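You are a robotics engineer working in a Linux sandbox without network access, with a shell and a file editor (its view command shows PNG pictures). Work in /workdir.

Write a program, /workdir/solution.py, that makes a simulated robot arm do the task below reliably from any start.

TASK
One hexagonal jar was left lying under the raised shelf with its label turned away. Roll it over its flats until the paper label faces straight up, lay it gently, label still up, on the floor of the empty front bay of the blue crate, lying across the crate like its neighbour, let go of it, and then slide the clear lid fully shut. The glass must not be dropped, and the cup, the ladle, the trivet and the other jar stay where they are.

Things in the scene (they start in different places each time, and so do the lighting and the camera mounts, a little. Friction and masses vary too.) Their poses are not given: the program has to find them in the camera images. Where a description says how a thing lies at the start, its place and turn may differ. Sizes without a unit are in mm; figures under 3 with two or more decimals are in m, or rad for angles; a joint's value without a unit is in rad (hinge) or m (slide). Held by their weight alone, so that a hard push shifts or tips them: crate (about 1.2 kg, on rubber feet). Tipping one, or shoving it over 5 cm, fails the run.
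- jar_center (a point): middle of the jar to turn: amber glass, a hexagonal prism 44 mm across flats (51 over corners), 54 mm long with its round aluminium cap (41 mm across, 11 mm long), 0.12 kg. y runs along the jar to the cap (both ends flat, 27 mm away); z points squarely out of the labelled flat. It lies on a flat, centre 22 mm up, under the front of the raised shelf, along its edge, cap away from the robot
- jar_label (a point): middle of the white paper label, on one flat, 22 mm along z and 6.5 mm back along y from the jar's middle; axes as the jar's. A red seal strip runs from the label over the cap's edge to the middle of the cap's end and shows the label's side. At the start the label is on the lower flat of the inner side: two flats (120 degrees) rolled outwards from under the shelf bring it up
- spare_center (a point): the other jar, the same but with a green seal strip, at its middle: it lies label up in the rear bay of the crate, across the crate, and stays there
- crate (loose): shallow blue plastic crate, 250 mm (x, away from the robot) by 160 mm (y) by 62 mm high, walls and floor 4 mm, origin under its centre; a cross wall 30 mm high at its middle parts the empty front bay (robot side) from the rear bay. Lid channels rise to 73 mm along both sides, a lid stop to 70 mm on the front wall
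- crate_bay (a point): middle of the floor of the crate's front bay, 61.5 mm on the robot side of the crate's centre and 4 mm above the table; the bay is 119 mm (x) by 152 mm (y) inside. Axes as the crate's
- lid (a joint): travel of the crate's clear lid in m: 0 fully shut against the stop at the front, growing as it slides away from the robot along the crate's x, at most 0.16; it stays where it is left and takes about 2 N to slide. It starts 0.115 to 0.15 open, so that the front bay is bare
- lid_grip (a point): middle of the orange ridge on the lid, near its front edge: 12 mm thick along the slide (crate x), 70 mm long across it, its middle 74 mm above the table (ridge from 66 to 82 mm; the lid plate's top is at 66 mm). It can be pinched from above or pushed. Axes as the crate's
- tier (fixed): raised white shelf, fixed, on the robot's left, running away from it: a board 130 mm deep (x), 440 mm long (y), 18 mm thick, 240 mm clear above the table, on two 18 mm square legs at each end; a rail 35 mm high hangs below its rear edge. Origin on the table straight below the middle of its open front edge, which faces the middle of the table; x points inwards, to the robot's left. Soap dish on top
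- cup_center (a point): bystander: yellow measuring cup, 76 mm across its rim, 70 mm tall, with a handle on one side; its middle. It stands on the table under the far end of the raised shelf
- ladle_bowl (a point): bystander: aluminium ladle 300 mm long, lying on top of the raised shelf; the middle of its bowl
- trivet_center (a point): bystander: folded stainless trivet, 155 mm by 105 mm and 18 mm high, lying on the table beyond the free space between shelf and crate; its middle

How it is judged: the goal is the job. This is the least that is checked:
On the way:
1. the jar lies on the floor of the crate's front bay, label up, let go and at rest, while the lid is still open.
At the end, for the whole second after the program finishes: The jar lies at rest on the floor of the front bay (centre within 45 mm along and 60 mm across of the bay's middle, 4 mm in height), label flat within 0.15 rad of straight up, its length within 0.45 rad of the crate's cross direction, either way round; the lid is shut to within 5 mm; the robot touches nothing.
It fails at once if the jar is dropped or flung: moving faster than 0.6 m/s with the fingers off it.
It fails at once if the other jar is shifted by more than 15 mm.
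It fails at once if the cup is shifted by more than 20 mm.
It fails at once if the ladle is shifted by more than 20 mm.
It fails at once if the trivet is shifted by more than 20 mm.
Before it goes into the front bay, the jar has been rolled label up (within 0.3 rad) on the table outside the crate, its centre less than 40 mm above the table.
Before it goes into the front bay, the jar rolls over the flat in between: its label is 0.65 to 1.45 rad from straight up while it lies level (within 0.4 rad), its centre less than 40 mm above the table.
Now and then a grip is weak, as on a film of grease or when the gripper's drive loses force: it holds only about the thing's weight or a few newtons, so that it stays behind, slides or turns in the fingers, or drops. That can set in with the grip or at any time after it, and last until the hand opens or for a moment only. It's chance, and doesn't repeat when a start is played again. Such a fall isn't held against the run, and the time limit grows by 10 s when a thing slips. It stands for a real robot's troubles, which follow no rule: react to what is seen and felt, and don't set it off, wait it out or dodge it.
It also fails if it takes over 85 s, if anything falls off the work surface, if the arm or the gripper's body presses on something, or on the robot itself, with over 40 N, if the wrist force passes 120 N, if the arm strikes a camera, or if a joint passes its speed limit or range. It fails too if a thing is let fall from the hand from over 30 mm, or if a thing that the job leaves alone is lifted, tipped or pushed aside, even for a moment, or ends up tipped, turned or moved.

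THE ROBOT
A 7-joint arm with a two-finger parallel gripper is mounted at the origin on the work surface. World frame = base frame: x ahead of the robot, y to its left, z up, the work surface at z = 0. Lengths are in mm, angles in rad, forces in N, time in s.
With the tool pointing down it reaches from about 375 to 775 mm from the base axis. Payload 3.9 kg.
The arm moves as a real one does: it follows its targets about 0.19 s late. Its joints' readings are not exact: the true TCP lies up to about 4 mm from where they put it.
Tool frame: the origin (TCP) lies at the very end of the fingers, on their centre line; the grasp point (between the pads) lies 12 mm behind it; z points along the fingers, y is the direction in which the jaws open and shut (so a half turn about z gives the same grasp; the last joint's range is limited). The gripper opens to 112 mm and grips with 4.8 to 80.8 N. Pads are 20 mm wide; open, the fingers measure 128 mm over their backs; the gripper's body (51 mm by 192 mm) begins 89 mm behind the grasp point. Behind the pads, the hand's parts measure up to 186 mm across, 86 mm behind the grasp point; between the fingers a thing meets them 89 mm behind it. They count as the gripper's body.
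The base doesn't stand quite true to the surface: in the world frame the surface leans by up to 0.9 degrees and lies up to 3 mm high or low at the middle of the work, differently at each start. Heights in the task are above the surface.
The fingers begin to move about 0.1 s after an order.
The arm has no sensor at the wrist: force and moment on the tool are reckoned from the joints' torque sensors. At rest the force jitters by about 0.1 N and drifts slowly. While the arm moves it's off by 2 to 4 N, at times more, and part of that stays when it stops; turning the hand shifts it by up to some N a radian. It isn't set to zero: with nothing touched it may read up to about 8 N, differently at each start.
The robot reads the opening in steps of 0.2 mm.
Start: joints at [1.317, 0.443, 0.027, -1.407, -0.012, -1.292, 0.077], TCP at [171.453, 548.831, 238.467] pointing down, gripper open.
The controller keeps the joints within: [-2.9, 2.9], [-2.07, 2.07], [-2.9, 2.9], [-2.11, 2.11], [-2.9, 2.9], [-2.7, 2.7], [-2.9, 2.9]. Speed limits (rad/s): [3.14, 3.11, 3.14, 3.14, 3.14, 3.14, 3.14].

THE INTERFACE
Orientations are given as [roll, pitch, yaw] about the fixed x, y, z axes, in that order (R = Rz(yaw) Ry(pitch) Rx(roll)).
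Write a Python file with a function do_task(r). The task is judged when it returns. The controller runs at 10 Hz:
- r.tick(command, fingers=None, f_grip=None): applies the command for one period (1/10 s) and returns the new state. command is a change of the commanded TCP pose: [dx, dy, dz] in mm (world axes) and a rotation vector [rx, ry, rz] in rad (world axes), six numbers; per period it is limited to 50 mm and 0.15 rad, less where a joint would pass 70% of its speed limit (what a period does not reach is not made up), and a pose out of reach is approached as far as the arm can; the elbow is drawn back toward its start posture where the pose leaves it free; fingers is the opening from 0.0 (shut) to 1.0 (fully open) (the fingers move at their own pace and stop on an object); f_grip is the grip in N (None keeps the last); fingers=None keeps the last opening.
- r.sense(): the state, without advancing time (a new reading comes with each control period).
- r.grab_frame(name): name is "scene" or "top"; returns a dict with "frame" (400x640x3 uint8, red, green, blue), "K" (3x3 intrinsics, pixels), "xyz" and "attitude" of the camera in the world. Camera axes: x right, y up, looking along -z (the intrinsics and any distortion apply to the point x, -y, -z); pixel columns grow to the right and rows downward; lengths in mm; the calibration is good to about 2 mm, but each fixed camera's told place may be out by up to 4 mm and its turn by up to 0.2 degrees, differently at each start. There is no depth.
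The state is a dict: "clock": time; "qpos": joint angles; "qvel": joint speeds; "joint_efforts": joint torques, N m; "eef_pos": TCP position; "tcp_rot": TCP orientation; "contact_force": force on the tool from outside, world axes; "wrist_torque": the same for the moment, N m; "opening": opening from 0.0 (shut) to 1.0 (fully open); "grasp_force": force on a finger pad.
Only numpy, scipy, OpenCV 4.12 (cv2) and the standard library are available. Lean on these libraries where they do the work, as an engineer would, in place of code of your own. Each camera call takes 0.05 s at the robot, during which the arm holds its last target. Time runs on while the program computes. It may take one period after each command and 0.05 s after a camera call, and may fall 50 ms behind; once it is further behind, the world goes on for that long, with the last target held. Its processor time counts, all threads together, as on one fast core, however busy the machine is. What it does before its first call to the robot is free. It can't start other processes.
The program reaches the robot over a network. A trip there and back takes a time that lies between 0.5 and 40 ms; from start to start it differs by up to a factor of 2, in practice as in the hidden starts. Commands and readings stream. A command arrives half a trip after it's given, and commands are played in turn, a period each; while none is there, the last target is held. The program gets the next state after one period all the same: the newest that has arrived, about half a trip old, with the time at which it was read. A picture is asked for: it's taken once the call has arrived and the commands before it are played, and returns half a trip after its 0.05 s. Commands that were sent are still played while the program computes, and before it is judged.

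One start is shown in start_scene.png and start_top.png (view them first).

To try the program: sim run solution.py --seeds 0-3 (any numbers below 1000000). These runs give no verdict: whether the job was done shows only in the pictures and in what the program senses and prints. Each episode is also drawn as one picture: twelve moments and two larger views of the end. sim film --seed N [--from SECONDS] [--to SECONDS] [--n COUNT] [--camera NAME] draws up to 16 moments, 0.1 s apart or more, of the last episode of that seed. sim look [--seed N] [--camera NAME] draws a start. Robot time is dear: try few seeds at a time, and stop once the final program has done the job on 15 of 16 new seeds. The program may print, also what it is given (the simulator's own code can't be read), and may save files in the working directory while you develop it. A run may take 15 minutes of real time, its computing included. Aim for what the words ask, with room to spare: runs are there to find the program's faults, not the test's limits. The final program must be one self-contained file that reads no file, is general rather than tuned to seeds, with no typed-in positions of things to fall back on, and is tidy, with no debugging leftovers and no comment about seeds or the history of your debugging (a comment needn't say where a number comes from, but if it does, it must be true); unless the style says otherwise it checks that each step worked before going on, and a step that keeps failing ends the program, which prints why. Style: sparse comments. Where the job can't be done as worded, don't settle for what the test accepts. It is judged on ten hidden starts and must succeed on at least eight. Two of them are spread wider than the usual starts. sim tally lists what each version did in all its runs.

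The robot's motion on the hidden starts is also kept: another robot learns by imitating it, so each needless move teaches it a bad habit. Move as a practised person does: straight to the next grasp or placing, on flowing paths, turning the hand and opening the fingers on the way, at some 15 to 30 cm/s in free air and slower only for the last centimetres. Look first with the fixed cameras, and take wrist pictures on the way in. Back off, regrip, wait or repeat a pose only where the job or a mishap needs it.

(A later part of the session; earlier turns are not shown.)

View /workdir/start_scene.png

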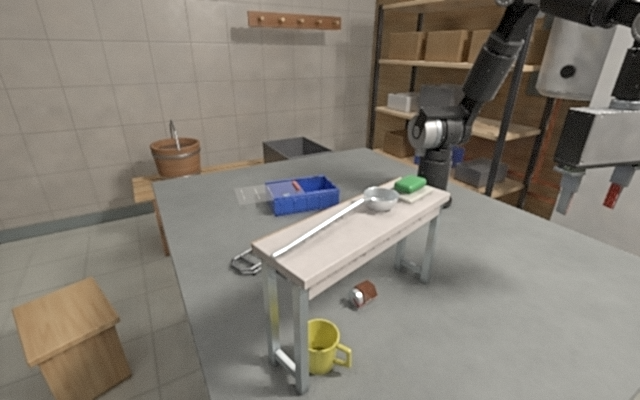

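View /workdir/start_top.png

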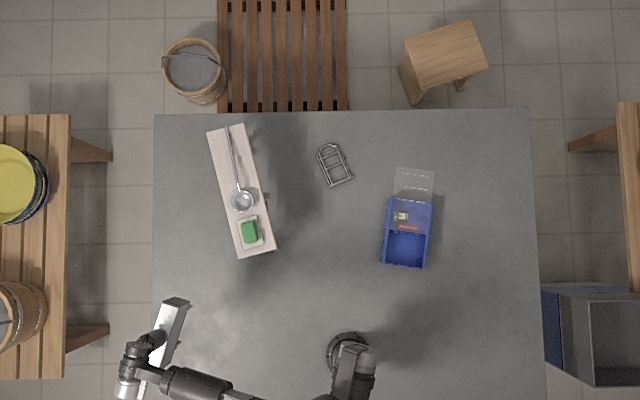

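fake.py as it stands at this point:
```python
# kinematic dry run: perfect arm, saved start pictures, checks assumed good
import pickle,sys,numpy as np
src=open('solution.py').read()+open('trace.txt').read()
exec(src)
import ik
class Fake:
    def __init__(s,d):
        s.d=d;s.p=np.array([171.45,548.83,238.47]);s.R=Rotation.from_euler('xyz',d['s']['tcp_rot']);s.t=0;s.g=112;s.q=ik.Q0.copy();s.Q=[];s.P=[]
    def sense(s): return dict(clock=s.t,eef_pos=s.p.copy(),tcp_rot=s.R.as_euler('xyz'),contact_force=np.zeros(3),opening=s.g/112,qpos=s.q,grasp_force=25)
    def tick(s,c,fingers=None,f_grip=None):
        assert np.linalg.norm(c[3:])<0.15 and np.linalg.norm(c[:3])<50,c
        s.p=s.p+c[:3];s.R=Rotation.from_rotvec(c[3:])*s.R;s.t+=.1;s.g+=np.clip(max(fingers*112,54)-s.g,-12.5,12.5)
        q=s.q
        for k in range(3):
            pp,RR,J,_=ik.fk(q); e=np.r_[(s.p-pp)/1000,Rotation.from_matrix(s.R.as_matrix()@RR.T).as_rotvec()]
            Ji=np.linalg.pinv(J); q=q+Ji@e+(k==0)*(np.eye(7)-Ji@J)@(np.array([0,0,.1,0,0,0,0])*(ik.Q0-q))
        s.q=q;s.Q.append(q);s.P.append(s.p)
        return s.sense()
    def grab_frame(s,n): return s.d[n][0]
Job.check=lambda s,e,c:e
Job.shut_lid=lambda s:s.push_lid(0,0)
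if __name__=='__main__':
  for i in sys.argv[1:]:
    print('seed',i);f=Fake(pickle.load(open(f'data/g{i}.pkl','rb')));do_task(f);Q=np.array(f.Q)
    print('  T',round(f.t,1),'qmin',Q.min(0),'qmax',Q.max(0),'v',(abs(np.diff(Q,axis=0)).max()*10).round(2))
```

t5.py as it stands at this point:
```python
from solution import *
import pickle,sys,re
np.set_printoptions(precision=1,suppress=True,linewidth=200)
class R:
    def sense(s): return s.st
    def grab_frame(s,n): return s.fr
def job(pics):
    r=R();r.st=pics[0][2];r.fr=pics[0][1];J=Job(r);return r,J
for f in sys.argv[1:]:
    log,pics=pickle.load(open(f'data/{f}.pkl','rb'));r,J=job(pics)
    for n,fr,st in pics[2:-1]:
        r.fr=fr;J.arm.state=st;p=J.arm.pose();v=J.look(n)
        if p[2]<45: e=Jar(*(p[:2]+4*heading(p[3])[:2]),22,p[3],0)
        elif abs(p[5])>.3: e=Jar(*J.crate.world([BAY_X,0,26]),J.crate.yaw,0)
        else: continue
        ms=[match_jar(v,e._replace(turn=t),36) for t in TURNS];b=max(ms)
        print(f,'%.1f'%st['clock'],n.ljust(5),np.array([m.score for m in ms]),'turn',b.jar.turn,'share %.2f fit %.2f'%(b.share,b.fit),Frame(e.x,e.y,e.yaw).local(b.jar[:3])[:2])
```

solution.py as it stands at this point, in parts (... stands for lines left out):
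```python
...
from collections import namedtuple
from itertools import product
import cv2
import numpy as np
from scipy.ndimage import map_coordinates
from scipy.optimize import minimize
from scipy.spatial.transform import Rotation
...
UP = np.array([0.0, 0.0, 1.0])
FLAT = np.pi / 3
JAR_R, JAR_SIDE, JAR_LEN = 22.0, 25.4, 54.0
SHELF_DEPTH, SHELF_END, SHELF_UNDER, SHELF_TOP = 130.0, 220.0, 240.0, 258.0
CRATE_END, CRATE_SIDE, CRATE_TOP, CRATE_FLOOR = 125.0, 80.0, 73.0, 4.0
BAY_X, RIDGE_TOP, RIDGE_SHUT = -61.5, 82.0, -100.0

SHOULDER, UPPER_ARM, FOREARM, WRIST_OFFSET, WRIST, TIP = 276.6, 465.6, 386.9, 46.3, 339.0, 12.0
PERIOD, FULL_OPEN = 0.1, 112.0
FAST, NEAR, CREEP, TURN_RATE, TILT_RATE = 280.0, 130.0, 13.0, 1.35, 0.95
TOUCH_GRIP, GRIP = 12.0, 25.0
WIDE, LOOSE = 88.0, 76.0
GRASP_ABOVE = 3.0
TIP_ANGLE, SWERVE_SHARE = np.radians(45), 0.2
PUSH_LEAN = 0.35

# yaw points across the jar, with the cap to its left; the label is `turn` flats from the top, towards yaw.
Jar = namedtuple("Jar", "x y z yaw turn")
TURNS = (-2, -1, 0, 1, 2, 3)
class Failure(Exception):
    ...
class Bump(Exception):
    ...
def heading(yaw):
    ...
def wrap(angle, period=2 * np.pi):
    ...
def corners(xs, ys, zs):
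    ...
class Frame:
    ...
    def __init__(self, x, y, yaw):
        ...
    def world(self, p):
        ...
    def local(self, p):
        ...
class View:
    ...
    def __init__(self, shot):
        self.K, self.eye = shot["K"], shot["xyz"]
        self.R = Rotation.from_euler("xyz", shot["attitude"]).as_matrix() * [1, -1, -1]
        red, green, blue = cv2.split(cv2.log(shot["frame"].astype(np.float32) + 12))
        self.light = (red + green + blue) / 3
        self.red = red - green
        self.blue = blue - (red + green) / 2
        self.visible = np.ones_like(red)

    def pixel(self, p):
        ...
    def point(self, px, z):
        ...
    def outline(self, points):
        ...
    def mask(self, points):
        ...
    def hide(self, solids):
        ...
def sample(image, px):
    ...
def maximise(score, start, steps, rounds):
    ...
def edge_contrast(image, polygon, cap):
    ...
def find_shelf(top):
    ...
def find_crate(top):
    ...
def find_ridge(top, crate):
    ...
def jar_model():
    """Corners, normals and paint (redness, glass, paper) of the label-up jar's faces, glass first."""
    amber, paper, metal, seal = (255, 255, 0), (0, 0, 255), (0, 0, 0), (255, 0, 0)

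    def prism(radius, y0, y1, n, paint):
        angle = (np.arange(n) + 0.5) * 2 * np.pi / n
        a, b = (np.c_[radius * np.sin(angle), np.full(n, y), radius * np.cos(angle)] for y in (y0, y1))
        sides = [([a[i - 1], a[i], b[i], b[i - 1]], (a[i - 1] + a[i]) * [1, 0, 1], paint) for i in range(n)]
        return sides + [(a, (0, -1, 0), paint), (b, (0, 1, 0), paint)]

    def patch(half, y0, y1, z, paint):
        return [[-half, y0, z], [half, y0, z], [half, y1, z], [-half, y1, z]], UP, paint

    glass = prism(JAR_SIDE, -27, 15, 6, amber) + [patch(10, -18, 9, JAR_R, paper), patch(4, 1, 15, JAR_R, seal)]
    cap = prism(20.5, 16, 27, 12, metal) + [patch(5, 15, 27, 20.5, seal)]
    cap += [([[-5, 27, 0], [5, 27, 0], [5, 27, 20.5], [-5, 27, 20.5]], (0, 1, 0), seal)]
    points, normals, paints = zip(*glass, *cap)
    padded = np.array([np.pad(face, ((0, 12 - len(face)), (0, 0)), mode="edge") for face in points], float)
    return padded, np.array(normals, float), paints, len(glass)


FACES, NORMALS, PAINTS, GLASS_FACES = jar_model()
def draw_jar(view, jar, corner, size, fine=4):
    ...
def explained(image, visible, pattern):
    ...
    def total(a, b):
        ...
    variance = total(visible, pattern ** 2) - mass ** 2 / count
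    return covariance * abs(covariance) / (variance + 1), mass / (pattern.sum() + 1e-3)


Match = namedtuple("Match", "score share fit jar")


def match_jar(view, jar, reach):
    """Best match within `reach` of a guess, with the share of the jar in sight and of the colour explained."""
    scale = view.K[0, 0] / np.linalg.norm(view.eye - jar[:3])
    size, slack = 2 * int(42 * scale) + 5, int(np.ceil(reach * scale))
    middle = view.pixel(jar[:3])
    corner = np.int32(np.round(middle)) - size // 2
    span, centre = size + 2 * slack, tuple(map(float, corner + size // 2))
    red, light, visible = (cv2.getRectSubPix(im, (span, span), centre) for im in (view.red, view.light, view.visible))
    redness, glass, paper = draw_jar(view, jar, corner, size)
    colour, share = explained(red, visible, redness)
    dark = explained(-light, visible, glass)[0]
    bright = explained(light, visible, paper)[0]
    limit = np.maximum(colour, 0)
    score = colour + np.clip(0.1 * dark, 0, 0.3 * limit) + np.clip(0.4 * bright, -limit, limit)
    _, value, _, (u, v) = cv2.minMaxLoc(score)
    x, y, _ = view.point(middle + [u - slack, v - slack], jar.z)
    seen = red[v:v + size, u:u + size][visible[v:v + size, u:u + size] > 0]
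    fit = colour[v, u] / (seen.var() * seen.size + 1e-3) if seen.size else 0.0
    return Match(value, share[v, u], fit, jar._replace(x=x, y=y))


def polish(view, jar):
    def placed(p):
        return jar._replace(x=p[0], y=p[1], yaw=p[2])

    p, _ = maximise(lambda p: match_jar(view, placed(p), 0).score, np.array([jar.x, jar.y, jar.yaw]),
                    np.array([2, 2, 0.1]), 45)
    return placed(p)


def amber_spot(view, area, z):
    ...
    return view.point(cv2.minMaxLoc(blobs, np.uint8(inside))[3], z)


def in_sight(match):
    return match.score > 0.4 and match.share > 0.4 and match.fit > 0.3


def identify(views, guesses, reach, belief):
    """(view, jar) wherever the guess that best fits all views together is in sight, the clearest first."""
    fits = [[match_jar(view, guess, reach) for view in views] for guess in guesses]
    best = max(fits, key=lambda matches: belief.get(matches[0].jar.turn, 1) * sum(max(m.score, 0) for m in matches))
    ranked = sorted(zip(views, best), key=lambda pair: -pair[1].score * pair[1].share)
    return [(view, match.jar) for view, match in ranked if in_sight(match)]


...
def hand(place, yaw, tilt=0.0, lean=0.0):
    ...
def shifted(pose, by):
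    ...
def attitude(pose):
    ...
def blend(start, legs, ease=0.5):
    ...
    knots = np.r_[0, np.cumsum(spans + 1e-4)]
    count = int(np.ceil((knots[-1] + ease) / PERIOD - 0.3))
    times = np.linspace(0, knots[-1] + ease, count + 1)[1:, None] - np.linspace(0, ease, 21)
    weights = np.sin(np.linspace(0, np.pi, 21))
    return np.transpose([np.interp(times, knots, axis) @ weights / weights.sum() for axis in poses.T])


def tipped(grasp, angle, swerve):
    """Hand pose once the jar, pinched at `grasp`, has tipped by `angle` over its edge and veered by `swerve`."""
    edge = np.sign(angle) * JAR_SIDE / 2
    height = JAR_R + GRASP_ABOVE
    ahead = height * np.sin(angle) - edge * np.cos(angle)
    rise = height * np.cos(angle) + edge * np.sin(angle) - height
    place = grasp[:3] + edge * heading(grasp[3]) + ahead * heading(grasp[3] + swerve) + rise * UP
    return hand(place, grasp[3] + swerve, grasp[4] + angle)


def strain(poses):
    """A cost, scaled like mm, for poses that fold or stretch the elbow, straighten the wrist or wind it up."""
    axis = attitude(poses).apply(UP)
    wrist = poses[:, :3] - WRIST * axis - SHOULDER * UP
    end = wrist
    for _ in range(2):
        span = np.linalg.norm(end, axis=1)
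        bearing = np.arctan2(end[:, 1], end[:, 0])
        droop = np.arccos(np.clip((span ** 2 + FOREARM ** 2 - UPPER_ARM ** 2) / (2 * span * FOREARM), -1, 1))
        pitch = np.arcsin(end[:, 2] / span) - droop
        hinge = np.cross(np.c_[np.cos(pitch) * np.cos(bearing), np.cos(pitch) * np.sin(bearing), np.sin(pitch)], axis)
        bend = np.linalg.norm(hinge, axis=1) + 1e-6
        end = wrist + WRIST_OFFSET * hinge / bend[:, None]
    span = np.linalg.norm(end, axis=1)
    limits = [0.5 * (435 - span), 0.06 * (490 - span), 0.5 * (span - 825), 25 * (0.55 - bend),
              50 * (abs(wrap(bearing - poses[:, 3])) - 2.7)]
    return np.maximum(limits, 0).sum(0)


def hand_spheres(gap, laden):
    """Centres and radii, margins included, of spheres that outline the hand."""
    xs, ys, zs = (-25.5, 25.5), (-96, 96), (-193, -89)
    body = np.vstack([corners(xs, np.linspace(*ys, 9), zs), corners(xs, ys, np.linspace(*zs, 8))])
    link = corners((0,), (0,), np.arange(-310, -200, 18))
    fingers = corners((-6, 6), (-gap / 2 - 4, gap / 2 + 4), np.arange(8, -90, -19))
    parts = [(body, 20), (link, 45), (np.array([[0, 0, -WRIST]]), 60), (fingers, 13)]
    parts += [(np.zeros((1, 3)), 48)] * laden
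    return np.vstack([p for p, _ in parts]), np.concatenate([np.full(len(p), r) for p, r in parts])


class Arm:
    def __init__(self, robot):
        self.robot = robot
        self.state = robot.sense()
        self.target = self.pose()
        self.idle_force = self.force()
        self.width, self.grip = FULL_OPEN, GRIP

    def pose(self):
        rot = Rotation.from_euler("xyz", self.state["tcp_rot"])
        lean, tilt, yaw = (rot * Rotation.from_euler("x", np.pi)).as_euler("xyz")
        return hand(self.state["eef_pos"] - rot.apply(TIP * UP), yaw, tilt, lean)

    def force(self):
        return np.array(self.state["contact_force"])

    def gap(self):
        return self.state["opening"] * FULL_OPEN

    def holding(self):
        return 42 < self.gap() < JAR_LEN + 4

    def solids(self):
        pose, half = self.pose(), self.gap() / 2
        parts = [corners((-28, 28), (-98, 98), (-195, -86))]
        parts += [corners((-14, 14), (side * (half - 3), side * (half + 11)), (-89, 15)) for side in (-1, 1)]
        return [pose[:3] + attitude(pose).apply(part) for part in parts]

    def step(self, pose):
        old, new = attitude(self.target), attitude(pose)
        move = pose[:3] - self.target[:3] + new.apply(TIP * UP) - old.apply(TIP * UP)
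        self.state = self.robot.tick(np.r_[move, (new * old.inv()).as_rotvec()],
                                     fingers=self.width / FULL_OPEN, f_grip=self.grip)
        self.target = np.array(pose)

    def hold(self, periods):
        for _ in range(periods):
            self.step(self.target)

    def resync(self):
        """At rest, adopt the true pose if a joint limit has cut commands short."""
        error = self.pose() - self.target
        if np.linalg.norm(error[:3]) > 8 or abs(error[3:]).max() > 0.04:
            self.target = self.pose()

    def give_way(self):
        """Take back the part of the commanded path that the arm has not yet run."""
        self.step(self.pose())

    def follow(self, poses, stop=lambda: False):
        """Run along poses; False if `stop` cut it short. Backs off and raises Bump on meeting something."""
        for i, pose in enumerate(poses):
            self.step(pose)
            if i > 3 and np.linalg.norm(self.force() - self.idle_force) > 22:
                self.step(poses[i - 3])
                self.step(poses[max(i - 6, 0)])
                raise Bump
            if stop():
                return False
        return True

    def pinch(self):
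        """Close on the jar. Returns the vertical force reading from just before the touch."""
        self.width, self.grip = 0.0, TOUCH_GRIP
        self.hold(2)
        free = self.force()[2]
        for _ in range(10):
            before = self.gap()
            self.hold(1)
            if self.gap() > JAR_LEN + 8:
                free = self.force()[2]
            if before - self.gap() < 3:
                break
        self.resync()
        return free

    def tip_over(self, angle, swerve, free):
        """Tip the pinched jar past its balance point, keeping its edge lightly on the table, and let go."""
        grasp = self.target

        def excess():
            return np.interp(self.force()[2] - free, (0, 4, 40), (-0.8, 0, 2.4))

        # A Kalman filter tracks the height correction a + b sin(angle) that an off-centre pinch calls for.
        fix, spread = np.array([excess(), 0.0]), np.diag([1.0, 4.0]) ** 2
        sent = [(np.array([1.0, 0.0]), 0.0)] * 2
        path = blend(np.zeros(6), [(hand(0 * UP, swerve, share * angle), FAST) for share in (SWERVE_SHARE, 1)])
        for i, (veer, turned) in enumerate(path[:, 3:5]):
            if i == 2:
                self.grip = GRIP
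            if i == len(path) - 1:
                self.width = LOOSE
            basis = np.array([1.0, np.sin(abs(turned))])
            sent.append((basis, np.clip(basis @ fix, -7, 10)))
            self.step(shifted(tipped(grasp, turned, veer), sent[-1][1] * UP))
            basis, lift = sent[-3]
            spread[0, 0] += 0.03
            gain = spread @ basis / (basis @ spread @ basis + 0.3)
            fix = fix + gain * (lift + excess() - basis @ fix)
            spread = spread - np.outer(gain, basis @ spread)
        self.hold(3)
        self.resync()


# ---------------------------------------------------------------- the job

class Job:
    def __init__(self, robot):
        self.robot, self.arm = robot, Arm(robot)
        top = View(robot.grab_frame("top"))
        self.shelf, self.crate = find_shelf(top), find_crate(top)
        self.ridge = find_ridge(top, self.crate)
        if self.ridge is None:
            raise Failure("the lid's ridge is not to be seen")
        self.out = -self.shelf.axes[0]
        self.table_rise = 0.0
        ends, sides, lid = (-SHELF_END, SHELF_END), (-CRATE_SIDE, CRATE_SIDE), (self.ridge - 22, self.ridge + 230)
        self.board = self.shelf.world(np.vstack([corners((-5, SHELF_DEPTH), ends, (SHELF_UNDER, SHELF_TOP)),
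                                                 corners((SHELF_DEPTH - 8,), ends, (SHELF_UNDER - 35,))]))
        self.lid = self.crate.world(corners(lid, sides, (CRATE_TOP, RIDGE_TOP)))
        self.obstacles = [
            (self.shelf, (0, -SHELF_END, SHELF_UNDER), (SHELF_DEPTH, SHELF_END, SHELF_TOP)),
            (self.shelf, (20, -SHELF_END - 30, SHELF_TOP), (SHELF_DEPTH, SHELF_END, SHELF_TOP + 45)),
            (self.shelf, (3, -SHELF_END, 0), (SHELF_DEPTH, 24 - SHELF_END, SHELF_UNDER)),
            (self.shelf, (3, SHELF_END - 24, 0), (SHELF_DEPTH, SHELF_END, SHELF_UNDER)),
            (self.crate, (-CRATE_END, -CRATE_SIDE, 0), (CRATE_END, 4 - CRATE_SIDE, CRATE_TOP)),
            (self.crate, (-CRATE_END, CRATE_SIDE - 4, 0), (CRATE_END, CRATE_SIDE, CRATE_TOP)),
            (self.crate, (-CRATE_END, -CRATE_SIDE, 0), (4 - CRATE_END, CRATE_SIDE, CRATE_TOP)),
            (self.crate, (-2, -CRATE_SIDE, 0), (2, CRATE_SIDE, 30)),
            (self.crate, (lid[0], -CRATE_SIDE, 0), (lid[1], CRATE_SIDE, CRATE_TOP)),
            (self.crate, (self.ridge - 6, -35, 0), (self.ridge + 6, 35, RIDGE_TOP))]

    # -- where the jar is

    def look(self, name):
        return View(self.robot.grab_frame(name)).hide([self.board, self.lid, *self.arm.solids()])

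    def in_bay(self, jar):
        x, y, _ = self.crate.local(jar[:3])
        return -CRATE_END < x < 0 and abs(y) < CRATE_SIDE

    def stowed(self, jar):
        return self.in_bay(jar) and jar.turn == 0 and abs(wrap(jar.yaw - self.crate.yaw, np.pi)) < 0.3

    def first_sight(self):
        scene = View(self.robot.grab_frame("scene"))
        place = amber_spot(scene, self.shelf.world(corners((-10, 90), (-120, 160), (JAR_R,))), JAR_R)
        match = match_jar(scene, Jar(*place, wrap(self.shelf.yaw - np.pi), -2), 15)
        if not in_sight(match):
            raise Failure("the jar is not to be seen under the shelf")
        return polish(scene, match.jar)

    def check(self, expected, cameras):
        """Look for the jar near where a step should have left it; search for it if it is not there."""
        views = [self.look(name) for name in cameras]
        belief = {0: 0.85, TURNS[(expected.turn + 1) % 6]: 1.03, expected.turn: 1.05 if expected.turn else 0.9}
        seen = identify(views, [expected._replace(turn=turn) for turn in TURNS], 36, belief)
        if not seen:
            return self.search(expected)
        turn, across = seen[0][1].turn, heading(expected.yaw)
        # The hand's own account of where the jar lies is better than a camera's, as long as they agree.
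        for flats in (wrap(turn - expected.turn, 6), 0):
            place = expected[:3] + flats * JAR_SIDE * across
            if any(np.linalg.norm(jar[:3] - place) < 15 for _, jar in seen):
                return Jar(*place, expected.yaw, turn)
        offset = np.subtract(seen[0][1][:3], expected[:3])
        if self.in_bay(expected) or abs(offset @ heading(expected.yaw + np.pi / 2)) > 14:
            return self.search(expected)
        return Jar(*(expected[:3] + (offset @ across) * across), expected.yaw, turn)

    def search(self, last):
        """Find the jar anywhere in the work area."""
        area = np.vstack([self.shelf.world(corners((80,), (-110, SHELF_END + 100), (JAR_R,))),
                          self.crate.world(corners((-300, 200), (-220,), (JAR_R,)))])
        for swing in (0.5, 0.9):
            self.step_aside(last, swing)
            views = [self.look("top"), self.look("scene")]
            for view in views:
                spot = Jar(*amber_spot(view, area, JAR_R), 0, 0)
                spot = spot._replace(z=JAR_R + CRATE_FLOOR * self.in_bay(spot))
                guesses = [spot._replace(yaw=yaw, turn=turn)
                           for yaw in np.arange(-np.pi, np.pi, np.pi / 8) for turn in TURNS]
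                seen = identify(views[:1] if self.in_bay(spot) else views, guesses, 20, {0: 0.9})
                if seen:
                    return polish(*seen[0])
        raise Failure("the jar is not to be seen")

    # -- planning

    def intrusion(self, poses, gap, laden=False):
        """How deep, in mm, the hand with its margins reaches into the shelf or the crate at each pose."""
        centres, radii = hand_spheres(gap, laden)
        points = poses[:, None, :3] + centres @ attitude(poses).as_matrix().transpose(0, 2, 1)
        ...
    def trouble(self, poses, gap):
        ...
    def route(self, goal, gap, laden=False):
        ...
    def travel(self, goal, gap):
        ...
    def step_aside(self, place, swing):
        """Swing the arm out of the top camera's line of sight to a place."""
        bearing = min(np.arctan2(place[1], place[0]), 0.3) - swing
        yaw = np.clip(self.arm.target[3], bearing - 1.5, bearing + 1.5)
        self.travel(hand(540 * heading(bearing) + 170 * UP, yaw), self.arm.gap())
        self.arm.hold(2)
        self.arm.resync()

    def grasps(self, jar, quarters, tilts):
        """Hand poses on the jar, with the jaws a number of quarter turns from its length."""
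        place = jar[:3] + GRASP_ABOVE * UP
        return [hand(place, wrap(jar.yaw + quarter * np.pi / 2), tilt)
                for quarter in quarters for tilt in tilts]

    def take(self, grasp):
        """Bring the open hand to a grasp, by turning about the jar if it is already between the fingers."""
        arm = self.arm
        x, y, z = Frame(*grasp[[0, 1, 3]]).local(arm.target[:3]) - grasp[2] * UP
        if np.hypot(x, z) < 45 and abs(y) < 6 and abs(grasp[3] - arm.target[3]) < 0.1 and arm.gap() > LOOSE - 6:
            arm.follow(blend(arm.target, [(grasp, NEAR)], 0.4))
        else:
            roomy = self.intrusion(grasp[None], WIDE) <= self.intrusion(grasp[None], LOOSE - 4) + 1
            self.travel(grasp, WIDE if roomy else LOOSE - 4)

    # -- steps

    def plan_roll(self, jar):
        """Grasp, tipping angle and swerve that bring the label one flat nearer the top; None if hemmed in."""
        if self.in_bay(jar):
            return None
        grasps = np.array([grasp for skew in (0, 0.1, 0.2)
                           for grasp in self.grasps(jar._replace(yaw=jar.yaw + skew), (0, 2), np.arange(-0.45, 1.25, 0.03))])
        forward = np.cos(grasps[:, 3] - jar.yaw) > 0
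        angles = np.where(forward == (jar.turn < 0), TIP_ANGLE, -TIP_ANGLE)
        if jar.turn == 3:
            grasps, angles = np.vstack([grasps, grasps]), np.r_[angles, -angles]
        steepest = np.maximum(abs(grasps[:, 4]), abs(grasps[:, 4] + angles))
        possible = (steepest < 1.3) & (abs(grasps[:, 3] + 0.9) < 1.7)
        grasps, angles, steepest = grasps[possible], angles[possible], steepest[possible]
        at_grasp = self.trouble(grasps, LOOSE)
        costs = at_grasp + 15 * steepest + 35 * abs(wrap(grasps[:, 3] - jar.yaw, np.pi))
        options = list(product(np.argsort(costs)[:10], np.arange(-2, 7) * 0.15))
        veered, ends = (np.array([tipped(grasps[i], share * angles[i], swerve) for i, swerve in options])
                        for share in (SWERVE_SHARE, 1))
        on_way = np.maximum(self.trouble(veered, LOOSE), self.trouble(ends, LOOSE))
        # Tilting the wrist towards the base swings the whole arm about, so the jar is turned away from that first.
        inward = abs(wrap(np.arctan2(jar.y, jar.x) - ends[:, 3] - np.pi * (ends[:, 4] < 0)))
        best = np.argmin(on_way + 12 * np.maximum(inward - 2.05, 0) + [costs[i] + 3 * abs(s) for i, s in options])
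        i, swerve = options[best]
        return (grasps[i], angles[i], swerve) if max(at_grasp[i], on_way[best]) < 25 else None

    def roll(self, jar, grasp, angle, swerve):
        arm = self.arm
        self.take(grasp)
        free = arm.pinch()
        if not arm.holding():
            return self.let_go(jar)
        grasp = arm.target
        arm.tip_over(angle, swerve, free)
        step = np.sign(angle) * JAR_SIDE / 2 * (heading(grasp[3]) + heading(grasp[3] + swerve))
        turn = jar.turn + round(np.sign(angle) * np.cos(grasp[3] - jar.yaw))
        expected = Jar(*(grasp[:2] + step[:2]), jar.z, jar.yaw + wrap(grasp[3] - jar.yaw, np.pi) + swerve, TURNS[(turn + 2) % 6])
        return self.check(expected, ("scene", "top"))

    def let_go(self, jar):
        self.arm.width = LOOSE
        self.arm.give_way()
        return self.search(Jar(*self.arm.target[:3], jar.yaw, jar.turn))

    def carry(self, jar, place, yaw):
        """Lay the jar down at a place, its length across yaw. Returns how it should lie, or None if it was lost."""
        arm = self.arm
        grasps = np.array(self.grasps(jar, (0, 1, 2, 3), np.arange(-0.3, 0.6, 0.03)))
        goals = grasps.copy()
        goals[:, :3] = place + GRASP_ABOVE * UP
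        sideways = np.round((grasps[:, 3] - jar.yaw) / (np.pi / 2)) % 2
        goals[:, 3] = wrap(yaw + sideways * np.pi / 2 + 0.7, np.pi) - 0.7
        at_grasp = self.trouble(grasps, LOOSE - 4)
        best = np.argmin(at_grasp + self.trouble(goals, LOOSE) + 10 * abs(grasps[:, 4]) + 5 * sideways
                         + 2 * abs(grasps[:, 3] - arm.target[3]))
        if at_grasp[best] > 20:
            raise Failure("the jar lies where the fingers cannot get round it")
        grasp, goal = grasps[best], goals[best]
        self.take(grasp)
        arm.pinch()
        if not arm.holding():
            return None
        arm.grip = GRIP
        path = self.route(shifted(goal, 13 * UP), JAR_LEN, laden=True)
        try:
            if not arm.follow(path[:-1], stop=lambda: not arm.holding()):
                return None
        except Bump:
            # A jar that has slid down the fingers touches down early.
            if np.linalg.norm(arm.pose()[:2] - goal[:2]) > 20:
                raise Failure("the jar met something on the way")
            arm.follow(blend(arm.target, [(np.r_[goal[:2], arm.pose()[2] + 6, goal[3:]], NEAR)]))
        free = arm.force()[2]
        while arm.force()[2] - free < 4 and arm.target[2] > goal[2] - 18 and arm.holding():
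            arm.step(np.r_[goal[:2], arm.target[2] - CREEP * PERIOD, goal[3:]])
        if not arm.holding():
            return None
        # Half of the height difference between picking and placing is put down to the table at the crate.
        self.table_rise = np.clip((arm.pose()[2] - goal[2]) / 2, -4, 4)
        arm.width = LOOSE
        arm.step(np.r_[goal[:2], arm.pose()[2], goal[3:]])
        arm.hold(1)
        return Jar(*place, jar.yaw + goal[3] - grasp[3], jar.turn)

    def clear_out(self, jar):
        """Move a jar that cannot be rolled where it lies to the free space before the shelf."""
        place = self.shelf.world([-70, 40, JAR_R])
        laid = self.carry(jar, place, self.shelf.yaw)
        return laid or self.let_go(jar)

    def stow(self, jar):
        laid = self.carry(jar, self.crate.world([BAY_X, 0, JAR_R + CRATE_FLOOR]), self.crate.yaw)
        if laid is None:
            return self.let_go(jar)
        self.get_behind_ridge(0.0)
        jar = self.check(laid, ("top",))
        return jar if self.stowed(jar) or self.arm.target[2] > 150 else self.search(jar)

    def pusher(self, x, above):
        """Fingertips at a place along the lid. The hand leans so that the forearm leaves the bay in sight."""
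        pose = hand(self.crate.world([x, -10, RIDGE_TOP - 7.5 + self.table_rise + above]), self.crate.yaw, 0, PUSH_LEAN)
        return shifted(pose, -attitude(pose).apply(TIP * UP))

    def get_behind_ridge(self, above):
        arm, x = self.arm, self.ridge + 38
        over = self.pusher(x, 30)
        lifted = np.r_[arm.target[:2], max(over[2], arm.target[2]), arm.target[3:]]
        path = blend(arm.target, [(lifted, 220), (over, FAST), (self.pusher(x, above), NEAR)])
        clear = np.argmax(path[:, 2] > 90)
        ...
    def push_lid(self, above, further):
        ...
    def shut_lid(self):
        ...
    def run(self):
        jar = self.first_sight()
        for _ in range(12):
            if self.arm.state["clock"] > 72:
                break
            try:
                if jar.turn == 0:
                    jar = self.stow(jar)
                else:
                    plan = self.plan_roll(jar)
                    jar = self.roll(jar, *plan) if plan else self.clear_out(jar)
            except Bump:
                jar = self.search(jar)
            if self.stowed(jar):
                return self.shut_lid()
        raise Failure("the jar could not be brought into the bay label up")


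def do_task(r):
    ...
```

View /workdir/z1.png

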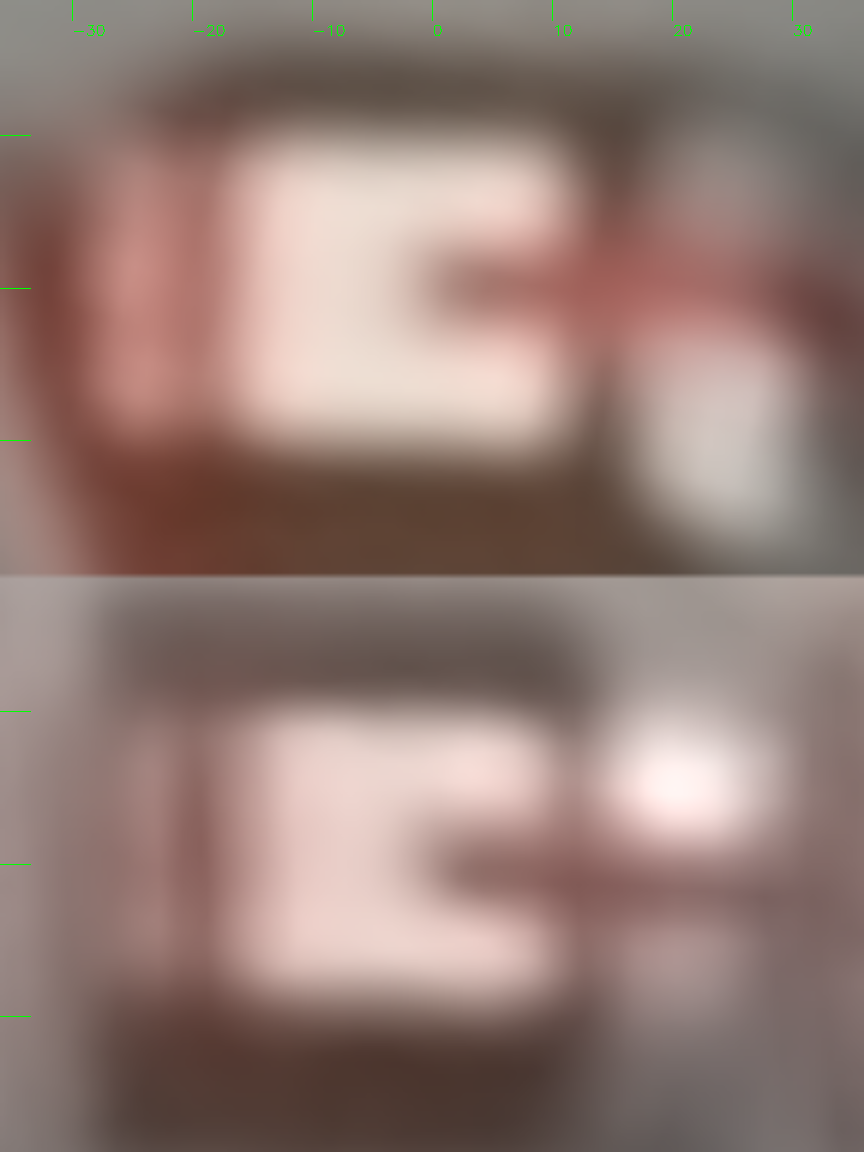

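```bash
cd /workdir; python3 - <<'E'
exec(open('ed.py').read())
sub("prism(JAR_SIDE, -27, 15, 6, amber) + [patch(10, -18, 9, JAR_R, paper), patch(4, 1, 15, JAR_R, seal)]","prism(JAR_SIDE, -27, 14, 6, amber) + [patch(11.5, -17, 11, JAR_R, paper), patch(4, 0, 15, JAR_R, seal)]")
sub("""        self.visible = np.ones_like(red)
""","""        yellow = cv2.blur(2 * green - red - blue, (3, 3)) > 0.4
        self.visible = 1 - cv2.dilate(np.float32(yellow), np.ones((3, 3)))
""")
sub('''def match_jar(view, jar, reach):
    """Best match within `reach` of a guess, with the share of the jar in sight and of the colour explained."""''','''def match_jar(view, jar, across=0.0, along=0.0):
    """Best match within some distance of a guess, with the share of the jar in sight and of the colour explained."""''')
sub("int(np.ceil(reach * scale))","int(np.ceil(max(across, along) * scale))")
sub("""    _, value, _, (u, v) = cv2.minMaxLoc(score)
    x, y, _ = view.point(middle + [u - slack, v - slack], jar.z)
""","""    places = view.point(middle + np.mgrid[-slack:slack + 1, -slack:slack + 1].T, jar.z)
    offsets = abs(Frame(jar.x, jar.y, jar.yaw).local(places)[..., :2])
    _, value, _, (u, v) = cv2.minMaxLoc(score, np.uint8((offsets < [across + 0.1, along + 0.1]).all(-1)))
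    x, y, _ = places[v, u]
""")
sub("match_jar(view, placed(p), 0)","match_jar(view, placed(p))")
sub("wrap(self.shelf.yaw - np.pi), -2), 15)","wrap(self.shelf.yaw - np.pi), -2), 20, 20)")
rep("def identify","\n\n# -------",'''def identify(views, guesses, across, along, belief):
    """(view, jar) wherever the guess that best fits all views together is in sight, the clearest first."""
    def weight(match):
        return max(match.score, 0) * match.share

    fits = [[match_jar(view, guess, across, along) for view in views] for guess in guesses]
    best = max(fits, key=lambda matches: belief(matches[0].jar.turn) * sum(map(weight, matches)))
    ranked = sorted(zip(views, best), key=lambda pair: -weight(pair[1]))
    return [(view, match.jar) for view, match in ranked if in_sight(match)]
''')
rep("def tipped","def strain",'''def tipped(grasp, angle, swerve):
    """Hand pose once the jar, pinched at `grasp`, has veered by `swerve` and tipped by `angle` over its edge."""
    edge, height = JAR_SIDE / 2, JAR_R + GRASP_ABOVE
    ahead = edge + height * np.sin(angle) - edge * np.cos(angle)
    rise = height * np.cos(angle) + edge * np.sin(angle) - height
    return hand(grasp[:3] + ahead * heading(grasp[3] + swerve) + rise * UP, grasp[3] + swerve, grasp[4] + angle)


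def easy_yaw(yaw, place):
    """The same direction, counted within half a turn of the arm's bearing to a place."""
    bearing = np.arctan2(place[1], place[0])
    return bearing + wrap(yaw - bearing)


''')
sub("50 * (abs(wrap(bearing - poses[:, 3])) - 2.7)","50 * (abs(bearing - poses[:, 3]) - 2.7)")
sub("""        return hand(self.state["eef_pos"] - rot.apply(TIP * UP), yaw, tilt, lean)""","""        place = self.state["eef_pos"] - rot.apply(TIP * UP)
        return hand(place, easy_yaw(yaw, place), tilt, lean)""")
rep("    def follow(","    def pinch(",'''    def follow(self, poses, stop=lambda: False):
        """Run along poses; False if `stop` cut it short. Raises Bump on meeting something or falling behind."""
        for i, pose in enumerate(poses):
            self.step(pose)
            if stop():
                return False
            if i < 4:
                continue
            if np.linalg.norm(self.force() - self.idle_force) > 22:
                self.step(poses[i - 3])
                self.step(poses[max(i - 6, 0)])
                raise Bump
            if abs(self.pose() - poses[i - 2])[3:].max() > 0.12:
                self.hold(3)
                self.resync()
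                raise Bump
        return True

''')
sub("def tip_over(self, angle, swerve, free)","def tip_over(self, swerve, free)")
sub("share * angle), FAST)","share * TIP_ANGLE), FAST)")
sub("np.sin(abs(turned))","np.sin(turned)")
rep("    def check(self","    # -- planning",'''    def check_roll(self, expected):
        """See whether the jar, still between the open fingers, has rolled on to its next flat."""
        # Faint evidence neither declares the label up nor reverses the way of rolling.
        side = np.cos(expected.yaw - self.arm.target[3])
        seen = identify([self.look("scene"), self.look("top")], [expected._replace(turn=turn) for turn in TURNS], 34, 15,
                        lambda turn: 1.15 if turn * side < 0 or turn == 3 else 1.0 if turn else 0.95)
        if not seen:
            return self.search(expected)
        across, jar = heading(expected.yaw), seen[0][1]
        # The jar rolls by whole flats; the rest is as likely the camera's error as a skid.
        offset = np.subtract(jar[:3], expected[:3]) @ across
        flats = JAR_SIDE * round((offset - 3 * side) / JAR_SIDE)
        return Jar(*(expected[:3] + (flats + 0.4 * (offset - flats)) * across), expected.yaw, jar.turn)

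    def check_bay(self, expected):
        guesses = [expected._replace(yaw=expected.yaw + skew, turn=turn) for skew in (0, -0.5, 0.5) for turn in (0, -1, 1, 3)]
        seen = identify([self.look("top")], guesses, 30, 30, lambda turn: 1.0 if turn else 0.85)
        return seen[0][1] if seen and self.stowed(seen[0][1]) else self.search(expected)

    def search(self, last):
        """Find the jar anywhere in the work area."""
        area = np.vstack([self.shelf.world(corners((80,), (-110, SHELF_END + 100), (JAR_R,))),
                          self.crate.world(corners((-300, 200), (-220,), (JAR_R,)))])
        for swing in (0.5, 0.9):
            self.step_aside(last, swing)
            views = [self.look("top"), self.look("scene")]
            for view in views:
                spot = Jar(*amber_spot(view, area, JAR_R), 0, 0)
                spot = spot._replace(z=JAR_R + CRATE_FLOOR * self.in_bay(spot))
                guesses = [spot._replace(yaw=yaw, turn=turn)
                           for yaw in np.arange(-np.pi, np.pi, np.pi / 8) for turn in TURNS]
                seen = identify(views[:1] if self.in_bay(spot) else views, guesses, 18, 18,
                                lambda turn: 1.0 if turn else 0.9)
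                if seen:
                    return polish(*seen[0])
        raise Failure("the jar is not to be seen")

''')
sub("""bearing + 1.5)
        self.travel(hand(540 * heading(bearing) + 170 * UP, yaw), self.arm.gap())""","""bearing + 1.5)
        self.travel(hand(540 * heading(bearing) + 170 * UP, yaw), self.arm.width)""")
rep("    def grasps(self","    def take(","")
rep("    def plan_roll(","    def pusher(",'''    def plan_roll(self, jar):
        """Grasp and swerve for rolling the label a flat nearer the top, or None if the jar must be moved first."""
        place = jar[:3] + GRASP_ABOVE * UP
        outward = wrap(self.shelf.yaw - np.pi)
        way = outward + wrap(jar.yaw - outward, np.pi)
        right_way = jar.turn == 3 or jar.turn * np.cos(jar.yaw - way) < 0
        depth, along, _ = self.shelf.local(place)
        if not right_way or abs(way - outward) > 1.0 or depth < -120 or abs(along) > 160:
            return None
        grasps = np.array([hand(place, way + skew, tilt) for skew in (0, 0.1, 0.2) for tilt in np.arange(0.2, 0.52, 0.03)])
        at_grasp = self.trouble(grasps, LOOSE)
        costs = at_grasp + 15 * grasps[:, 4] + 35 * (grasps[:, 3] - way)
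        options = list(product(np.argsort(costs)[:8], np.arange(-2, 7) * 0.15))
        veered, ends = (np.array([tipped(grasps[i], share * TIP_ANGLE, swerve) for i, swerve in options])
                        for share in (SWERVE_SHARE, 1))
        on_way = np.maximum(self.trouble(veered, LOOSE), self.trouble(ends, LOOSE))
        # Tilting the wrist towards the base swings the whole arm about, so the jar is turned away from that first.
        inward = np.maximum(np.arctan2(jar.y, jar.x) - ends[:, 3] - 2.05, 0)
        best = np.argmin(on_way + 12 * inward + [costs[i] + 3 * abs(swerve) for i, swerve in options])
        i, swerve = options[best]
        return (grasps[i], swerve) if max(at_grasp[i], on_way[best]) < 25 else None

    def roll(self, jar, grasp, swerve):
        arm = self.arm
        self.take(grasp)
        free = arm.pinch()
        if not arm.holding():
            return self.let_go()
        grasp = arm.target
        arm.tip_over(swerve, free)
        x, y, _ = grasp[:3] + JAR_SIDE * heading(grasp[3] + swerve)
        return self.check_roll(Jar(x, y, jar.z, jar.yaw + wrap(grasp[3] - jar.yaw, np.pi) + swerve, 0))

    def let_go(self):
        self.arm.width = LOOSE
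        self.arm.give_way()
        self.arm.hold(2)
        return self.search(self.arm.target)

    def plan_carry(self, jar, place, yaws):
        """Hand poses for picking the jar up and for laying it down at a place with one of the yaws."""
        options = list(product(yaws, np.arange(4) * np.pi / 2, np.arange(-0.3, 0.6, 0.03)))
        grasps = np.array([hand(jar[:3] + GRASP_ABOVE * UP, easy_yaw(jar.yaw + skew, jar), tilt) for _, skew, tilt in options])
        goals = np.array([hand(place + GRASP_ABOVE * UP, easy_yaw(yaw + skew, place), tilt) for yaw, skew, tilt in options])
        at_grasp = self.trouble(grasps, SNUG)
        by_the_sides = abs(np.sin(grasps[:, 3] - jar.yaw))
        turning = abs(grasps[:, 3] - self.arm.target[3]) + abs(goals[:, 3] - grasps[:, 3])
        best = np.argmin(at_grasp + self.trouble(goals, LOOSE) + 10 * abs(grasps[:, 4]) + 6 * by_the_sides + 2 * turning
                         + 3 * abs(goals[:, 3] - self.crate.yaw) * self.in_bay(place))
        if at_grasp[best] > 25:
            raise Failure("the jar lies where the fingers cannot get round it")
        return grasps[best], goals[best]

    def bring_over(self, goal):
        """Carry the pinched jar to just above a goal. False if it slips out."""
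        arm = self.arm
        for _ in range(3):
            try:
                return arm.follow(self.route(shifted(goal, 13 * UP), JAR_LEN, laden=True)[:-1],
                                  stop=lambda: not arm.holding())
            except Bump:
                # A jar that has slid down the fingers touches down early.
                if np.linalg.norm(arm.target[:2] - goal[:2]) < 20:
                    return arm.follow(blend(arm.target, [(np.r_[goal[:2], arm.target[2] + 3, goal[3:]], NEAR)]))
        raise Failure("the way with the jar is blocked")

    def carry(self, jar, place, yaws):
        """Move the jar to a place and lay it down by feel. Returns how it should lie, or None if it was lost."""
        arm = self.arm
        grasp, goal = self.plan_carry(jar, place, yaws)
        self.take(grasp)
        arm.pinch()
        arm.grip = GRIP
        if not arm.holding() or not self.bring_over(goal):
            return None
        free = arm.force()[2]
        while arm.force()[2] - free < 4 and arm.target[2] > goal[2] - 18 and arm.holding():
            arm.step(np.r_[goal[:2], arm.target[2] - CREEP * PERIOD, goal[3:]])
        if not arm.holding():
            return None
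        # Half of the height difference between picking and placing is put down to the table at the crate.
        self.table_rise = np.clip((arm.pose()[2] - goal[2]) / 2, -3, 3)
        arm.width = LOOSE
        arm.step(np.r_[goal[:2], arm.pose()[2], goal[3:]])
        arm.hold(1)
        return Jar(*place, jar.yaw + goal[3] - grasp[3], jar.turn)

    def fetch(self, jar):
        """Move the jar to the free space before the shelf, turned so that rolling outwards brings the label up."""
        place = self.shelf.world([-45, 30, JAR_R])
        outward = max(wrap(self.shelf.yaw - np.pi), np.arctan2(place[1], place[0]) - 2.05)
        yaws = [outward] * (jar.turn < 0 or jar.turn == 3) + [outward + np.pi] * (jar.turn > 0)
        return self.carry(jar, place, yaws) or self.let_go()

    def stow(self, jar):
        place = self.crate.world([BAY_X, 0, JAR_R + CRATE_FLOOR])
        laid = self.carry(jar, place, [self.crate.yaw, self.crate.yaw + np.pi])
        if laid is None:
            return self.let_go()
        self.get_behind_ridge(0.0)
        return self.check_bay(laid)

''')
sub("WIDE, LOOSE = 88.0, 76.0","WIDE, LOOSE, SNUG = 88.0, 76.0, 70.0")
sub("LOOSE - 4) + 1\n            self.travel(grasp, WIDE if roomy else LOOSE - 4)","SNUG) + 1\n            self.travel(grasp, WIDE if roomy else SNUG)")
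sub("arm.gap() > LOOSE - 6","arm.width >= LOOSE")
sub("self.clear_out(jar)","self.fetch(jar)")
sub("""        x, y, _ = self.crate.local(jar[:3])
        return -CRATE""","""        x, y, _ = self.crate.local(jar[:3])
        return -CRATE""")
sub("            except Bump:\n                jar = self.search(jar)","            except Bump:\n                self.arm.width = max(self.arm.width, SNUG)\n                jar = self.search(jar)")
save()
E
sed -i "s/'check', 'search'/'check_roll', 'check_bay', 'search'/; s/name in('check',)/name.startswith('check')/; s/_tip2(s, a, w, free)/_tip2(s, w, free)/; s/_tip(s, a, w, free)/_tip(s, w, free)/; s/tipped(z0, a, w)/tipped(z0, TIP_ANGLE, w)/" trace.txt
python3 - <<'E'
s=open('/workdir/fake.py').read()
s=s.replace("Job.check=lambda s,e,c:e","def _cr(s,e):\n    s.k=getattr(s,'k',-2)+1; return e._replace(turn=s.k)\nJob.check_roll=_cr;Job.check_bay=lambda s,e:e")
open('/workdir/fake.py','w').write(s)
E
python3 fake.py $(seq 0 15) | grep -e '  T' -e Stop -e carry| cut -c1-150
cat > t5.py <<'E'
from solution import *
import pickle,sys,re,time
np.set_printoptions(precision=1,suppress=True,linewidth=200)
class R:
    def sense(s): return s.st
    def grab_frame(s,n): return s.fr[n]
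def job(pics):
    r=R();r.st=pics[0][2];r.fr={'top':pics[0][1]};J=Job(r);return r,J
if __name__=='__main__':
  for f in sys.argv[1:]:
    log,pics=pickle.load(open(f'data/{f}.pkl','rb'));r,J=job(pics);J.search=lambda e:Jar(0,0,0,0,9)
    for k,(n,fr,st) in enumerate(pics[2:-1],2):
        J.arm.state=st;p=J.arm.target=J.arm.pose()
        if p[2]<45 and n=='scene':
            r.fr={'scene':fr,'top':pics[k+1][1]};e=Jar(*(p[:2]+4*heading(p[3])[:2]),22,p[3],0);t=time.time();j=J.check_roll(e);t=time.time()-t
            S=[np.array([(lambda m:m.score*m.share)(match_jar(J.look(n),e._replace(turn=t),34,15)) for t in TURNS]) for n in r.fr]
        elif abs(p[5])>.3 and p[2]<100:
            r.fr={'top':fr};e=Jar(*J.crate.world([BAY_X,0,26]),J.crate.yaw,0);t=time.time();j=J.check_bay(e);t=time.time()-t
            S=[np.array([(lambda m:m.score*m.share)(match_jar(J.look(n),e._replace(turn=t),30,30)) for t in TURNS])]
        else: continue
        print(f,'%.1f'%st['clock'],'turn',j.turn,Frame(e.x,e.y,e.yaw).local(j[:3])[:2],*S,'%.2f'%t)
E
python3 t5.py a_1 b_13 b_8 b_10 c_7 c_11 c_12 d_13 d_7 d_5 d_9 d_15 fa_4 fb_6 fb_14
```

```text
Stopped: the jar could not be brought into the bay label up
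  T 29.0 qmin [-0.25  0.12 -0.26 -1.63 -0.01 -1.47 -1.22] qmax [ 1.32  0.47  0.03 -1.33  0.09 -1.06  0.94] v 1.3
Stopped: the hand met something on the way
  T 30.1 qmin [-0.14  0.14 -0.24 -1.63 -0.01 -1.47 -1.14] qmax [ 1.32  1.12  0.38 -1.31  0.92 -0.91  1.48] v 1.44
Stopped: the jar could not be brought into the bay label up
  T 31.6 qmin [-0.27  0.14 -0.24 -1.67 -0.01 -1.47 -1.13] qmax [ 1.32  1.05  0.44 -1.33  1.01 -0.68  1.62] v 1.37
Stopped: the jar could not be brought into the bay label up
  T 31.8 qmin [-0.26  0.13 -0.25 -1.71 -0.01 -1.47 -1.12] qmax [ 1.32  1.05  0.5  -1.33  0.97 -0.61  1.85] v 1.36
Stopped: the jar could not be brought into the bay label up
  T 28.8 qmin [-0.13  0.14 -0.24 -1.63 -0.01 -1.47 -1.19] qmax [ 1.32  0.53  0.03 -1.33  0.08 -1.06  1.  ] v 1.31
Stopped: the jar could not be brought into the bay label up
  T 29.2 qmin [-0.26  0.11 -0.26 -1.63 -0.01 -1.53 -1.31] qmax [ 1.32  0.47  0.04 -1.24  0.07 -1.06  0.8 ] v 1.23
Stopped: the hand met something on the way
  T 32.0 qmin [-0.22  0.13 -0.25 -1.75 -0.01 -1.48 -1.12] qmax [ 1.32  1.04  0.42 -1.33  1.02 -0.66  1.55] v 1.39
Stopped: there is no clear way for the hand
  T 10.2 qmin [-0.13  0.11 -0.26 -2.04 -0.67 -1.47 -1.24] qmax [ 1.32  0.64  0.2  -1.33  0.07 -0.93  0.3 ] v 0.8
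Stopped: the jar could not be brought into the bay label up
  T 28.4 qmin [-0.13  0.12 -0.26 -1.66 -0.01 -1.47 -1.14] qmax [ 1.32  0.47  0.03 -1.33  0.07 -1.06  0.94] v 1.27
Stopped: there is no clear way for the hand
  T 5.1 qmin [-0.06  0.11 -0.27 -1.61 -0.01 -1.52 -1.31] qmax [ 1.32  0.47  0.04 -1.25  0.07 -1.07  0.18] v 0.71
Stopped: the jar could not be brought into the bay label up
  T 30.2 qmin [-0.26  0.11 -0.26 -1.64 -0.01 -1.47 -1.15] qmax [ 1.32  0.47  0.03 -1.33  0.07 -1.06  0.91] v 1.24
Stopped: the jar could not be brought into the bay label up
  T 33.7 qmin [-0.22  0.12 -0.26 -2.05 -0.01 -1.53 -1.13] qmax [ 1.32  0.96  0.44 -1.29  1.04 -0.46  1.64] v 1.42
Stopped: the jar could not be brought into the bay label up
  T 29.6 qmin [-0.26  0.12 -0.26 -1.63 -0.01 -1.47 -1.13] qmax [ 1.32  0.49  0.03 -1.33  0.1  -1.06  1.1 ] v 1.31
Stopped: the way with the jar is blocked
  T 10.4 qmin [-0.07  0.12 -0.25 -1.95 -0.01 -1.47 -1.41] qmax [ 1.32  0.59  0.21 -1.33  0.28 -0.43  0.32] v 1.1
Stopped: the hand met something on the way
  T 34.3 qmin [-0.28  0.12 -0.26 -1.83 -0.01 -1.47 -1.18] qmax [ 1.32  1.01  0.41 -1.33  1.1  -0.69  1.48] v 1.41
Stopped: there is no clear way for the hand
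  T 4.9 qmin [-0.06  0.12 -0.26 -1.61 -0.01 -1.47 -1.13] qmax [ 1.32  0.47  0.03 -1.33  0.07 -1.07  0.3 ] v 0.84
a_1 6.9 turn -1 [2.4 0. ] [3.  5.  2.7 3.4 3.4 3.4] [3.8 4.  1.8 3.3 3.8 3.8] 0.06
a_1 10.7 turn 0 [3. 0.] [0.7 0.5 1.  0.8 0.8 0.8] [2.5 2.8 8.1 0.8 2.5 2.5] 0.06
b_13 6.7 turn -1 [ 0.4 -0. ] [ 5.  15.8  3.9  5.8  5.8  5.8] [2.  3.1 0.9 1.9 2.  2. ] 0.06
b_13 10.2 turn 0 [2.9 0. ] [4.6 2.8 6.  4.6 4.6 4.6] [1.5 1.5 1.8 0.5 1.5 1.5] 0.06
b_13 18.4 turn 0 [4.  3.7] [ 9.3  8.7 16.4  8.7  9.3  9.3] 0.05
b_8 6.5 turn -1 [ 0.6 -0. ] [1.3 4.5 1.2 2.1 2.1 2.1] [1.5 1.7 1.3 2.1 1.5 1.5] 0.06
b_8 10.1 turn 0 [ 3.1 -0. ] [1.4 1.  2.5 1.5 1.5 1.5] [1.4 1.1 3.7 1.  1.4 1.4] 0.06
b_8 16.9 turn 0 [ 0.8 -7.8] [12.6 13.  23.7 11.2 12.6 12.7] 0.05
b_10 6.8 turn -1 [1.7 0. ] [1.7 3.5 1.2 1.5 1.5 1.5] [0.6 0.6 0.3 0.9 0.6 0.6] 0.06
b_10 10.4 turn 0 [ 4.5 -0. ] [1.3 1.5 2.8 1.4 1.4 1.4] [0.7 0.7 1.6 0.5 0.7 0.7] 0.06
b_10 18.1 turn 0 [-6.7  5.5] [ 8.8  8.7 18.2  7.4  8.9  8.9] 0.05
c_7 6.4 turn -1 [-0.1  0. ] [2.  2.4 1.7 2.2 2.2 2.2] [1.4 1.6 0.9 2.4 1.4 1.4] 0.06
c_11 7.0 turn -1 [2.4 0. ] [3.2 4.8 1.3 3.2 3.2 3.1] [4.7 8.3 2.6 3.8 4.7 4.7] 0.06
c_11 10.5 turn 0 [ 4.4 -0. ] [0.8 1.1 1.  0.9 0.9 0.9] [3.9 4.  7.5 1.6 3.9 3.9] 0.06
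c_11 18.2 turn 0 [ 3.9 -0. ] [16.6 14.5 27.6 14.4 16.6 16.6] 0.05
c_12 6.8 turn -1 [2.3 0. ] [ 4.5 12.   2.4  4.3  4.3  4.3] [1.9 2.1 1.4 2.6 1.9 1.9] 0.06
c_12 10.4 turn 0 [5.4 0. ] [5.8 2.5 9.6 6.5 6.5 6.5] [2.  2.1 5.4 0.9 2.  2. ] 0.05
c_12 17.7 turn 0 [8.7 6.5] [13.  12.6 26.9 12.1 13.  13. ] 0.04
d_13 7.3 turn -1 [ 1.2 -0. ] [3.7 9.6 4.6 5.8 5.9 5.8] [1.3 2.  0.6 1.  1.3 1.3] 0.06
d_13 10.8 turn 0 [ 3.8 -0. ] [6.4 4.7 8.2 6.1 6.1 6.1] [1.7 1.7 1.9 0.2 1.7 1.7] 0.06
d_13 19.1 turn 0 [7.9 3.5] [ 9.4  8.7 17.2  9.   9.4  9.4] 0.05
d_7 6.7 turn 1 [23.5  0. ] [1.2 1.5 0.8 1.2 1.2 1.2] [1.  1.1 0.8 2.2 1.  1. ] 0.06
d_7 10.4 turn 0 [ 1.6 -0. ] [0.9 1.  0.8 1.  1.  1. ] [1.2 1.9 3.7 0.8 1.2 1.2] 0.05
d_7 18.5 turn 0 [-0.  0.] [10.  12.1 21.7  9.2 10.  10.1] 0.04
d_5 7.6 turn -1 [5.2 0. ] [ 4.5 12.9  2.6  4.6  4.6  4.6] [2.9 5.3 1.6 2.1 2.9 2.9] 0.06
d_5 11.2 turn 0 [21.7  0. ] [3.5 2.  7.  3.7 3.7 3.7] [2.  2.1 4.8 0.3 2.  2. ] 0.06
d_5 19.1 turn 0 [3.8 0.6] [13.8 12.7 26.6 12.8 13.8 13.8] 0.05
d_9 7.3 turn -1 [ 1.6 -0. ] [ 4.  11.4  2.3  3.2  3.2  3.2] [2.7 2.9 1.5 3.1 2.7 2.7] 0.06
d_9 10.8 turn 0 [2.1 0. ] [4.2 1.8 9.  4.1 4.  4. ] [1.2 1.8 4.2 0.6 1.2 1.2] 0.06
d_9 18.3 turn 0 [8.2 2.3] [12.7 11.8 27.4 10.8 12.7 12.8] 0.04
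d_15 7.2 turn -1 [0.5 0. ] [ 4.6 13.5  2.8  5.5  5.5  5.5] [0.6 0.6 0.3 0.7 0.6 0.6] 0.06
d_15 10.7 turn 0 [ 1.1 -0. ] [4.7 2.4 6.1 4.5 4.5 4.5] [0.4 0.6 1.1 0.1 0.4 0.4] 0.06
d_15 19.5 turn 0 [4.6 2.9] [ 7.3  7.2 14.9  6.9  7.3  7.4] 0.04
fa_4 6.7 turn -1 [2.3 0. ] [3.9 8.7 2.  3.  2.8 2.8] [3.2 3.4 1.6 3.  3.2 3.2] 0.06
fa_4 10.2 turn 0 [21.5 -0. ] [1.8 2.  5.5 2.2 2.  2. ] [1.9 2.1 4.4 1.1 1.9 1.9] 0.06
fa_4 25.4 turn 0 [-15.9   2.2] [13.1 14.7 29.7 12.1 13.3 13.2] 0.04
fb_6 6.6 turn -1 [2.9 0. ] [2.7 3.3 2.2 2.7 2.7 2.7] [1.8 2.  0.8 1.9 1.8 1.8] 0.06
fb_6 10.1 turn 0 [3.3 0. ] [1.1 0.7 1.3 1.1 1.1 1.1] [1.6 1.5 3.  0.7 1.6 1.6] 0.05
fb_6 13.9 turn -1 [-21.9   0. ] [0.2 0.1 0.2 0.2 0.2 0.2] [1.6 1.7 0.8 1.7 1.6 1.6] 0.05
fb_14 6.6 turn -1 [1.2 0. ] [2.6 6.4 1.3 2.7 2.7 2.7] [3.4 3.7 1.7 3.8 3.4 3.4] 0.05
fb_14 10.2 turn 0 [3.3 0. ] [1.7 0.8 2.4 1.7 1.7 1.7] [1.8 2.5 5.2 1.  1.8 1.8] 0.05
```

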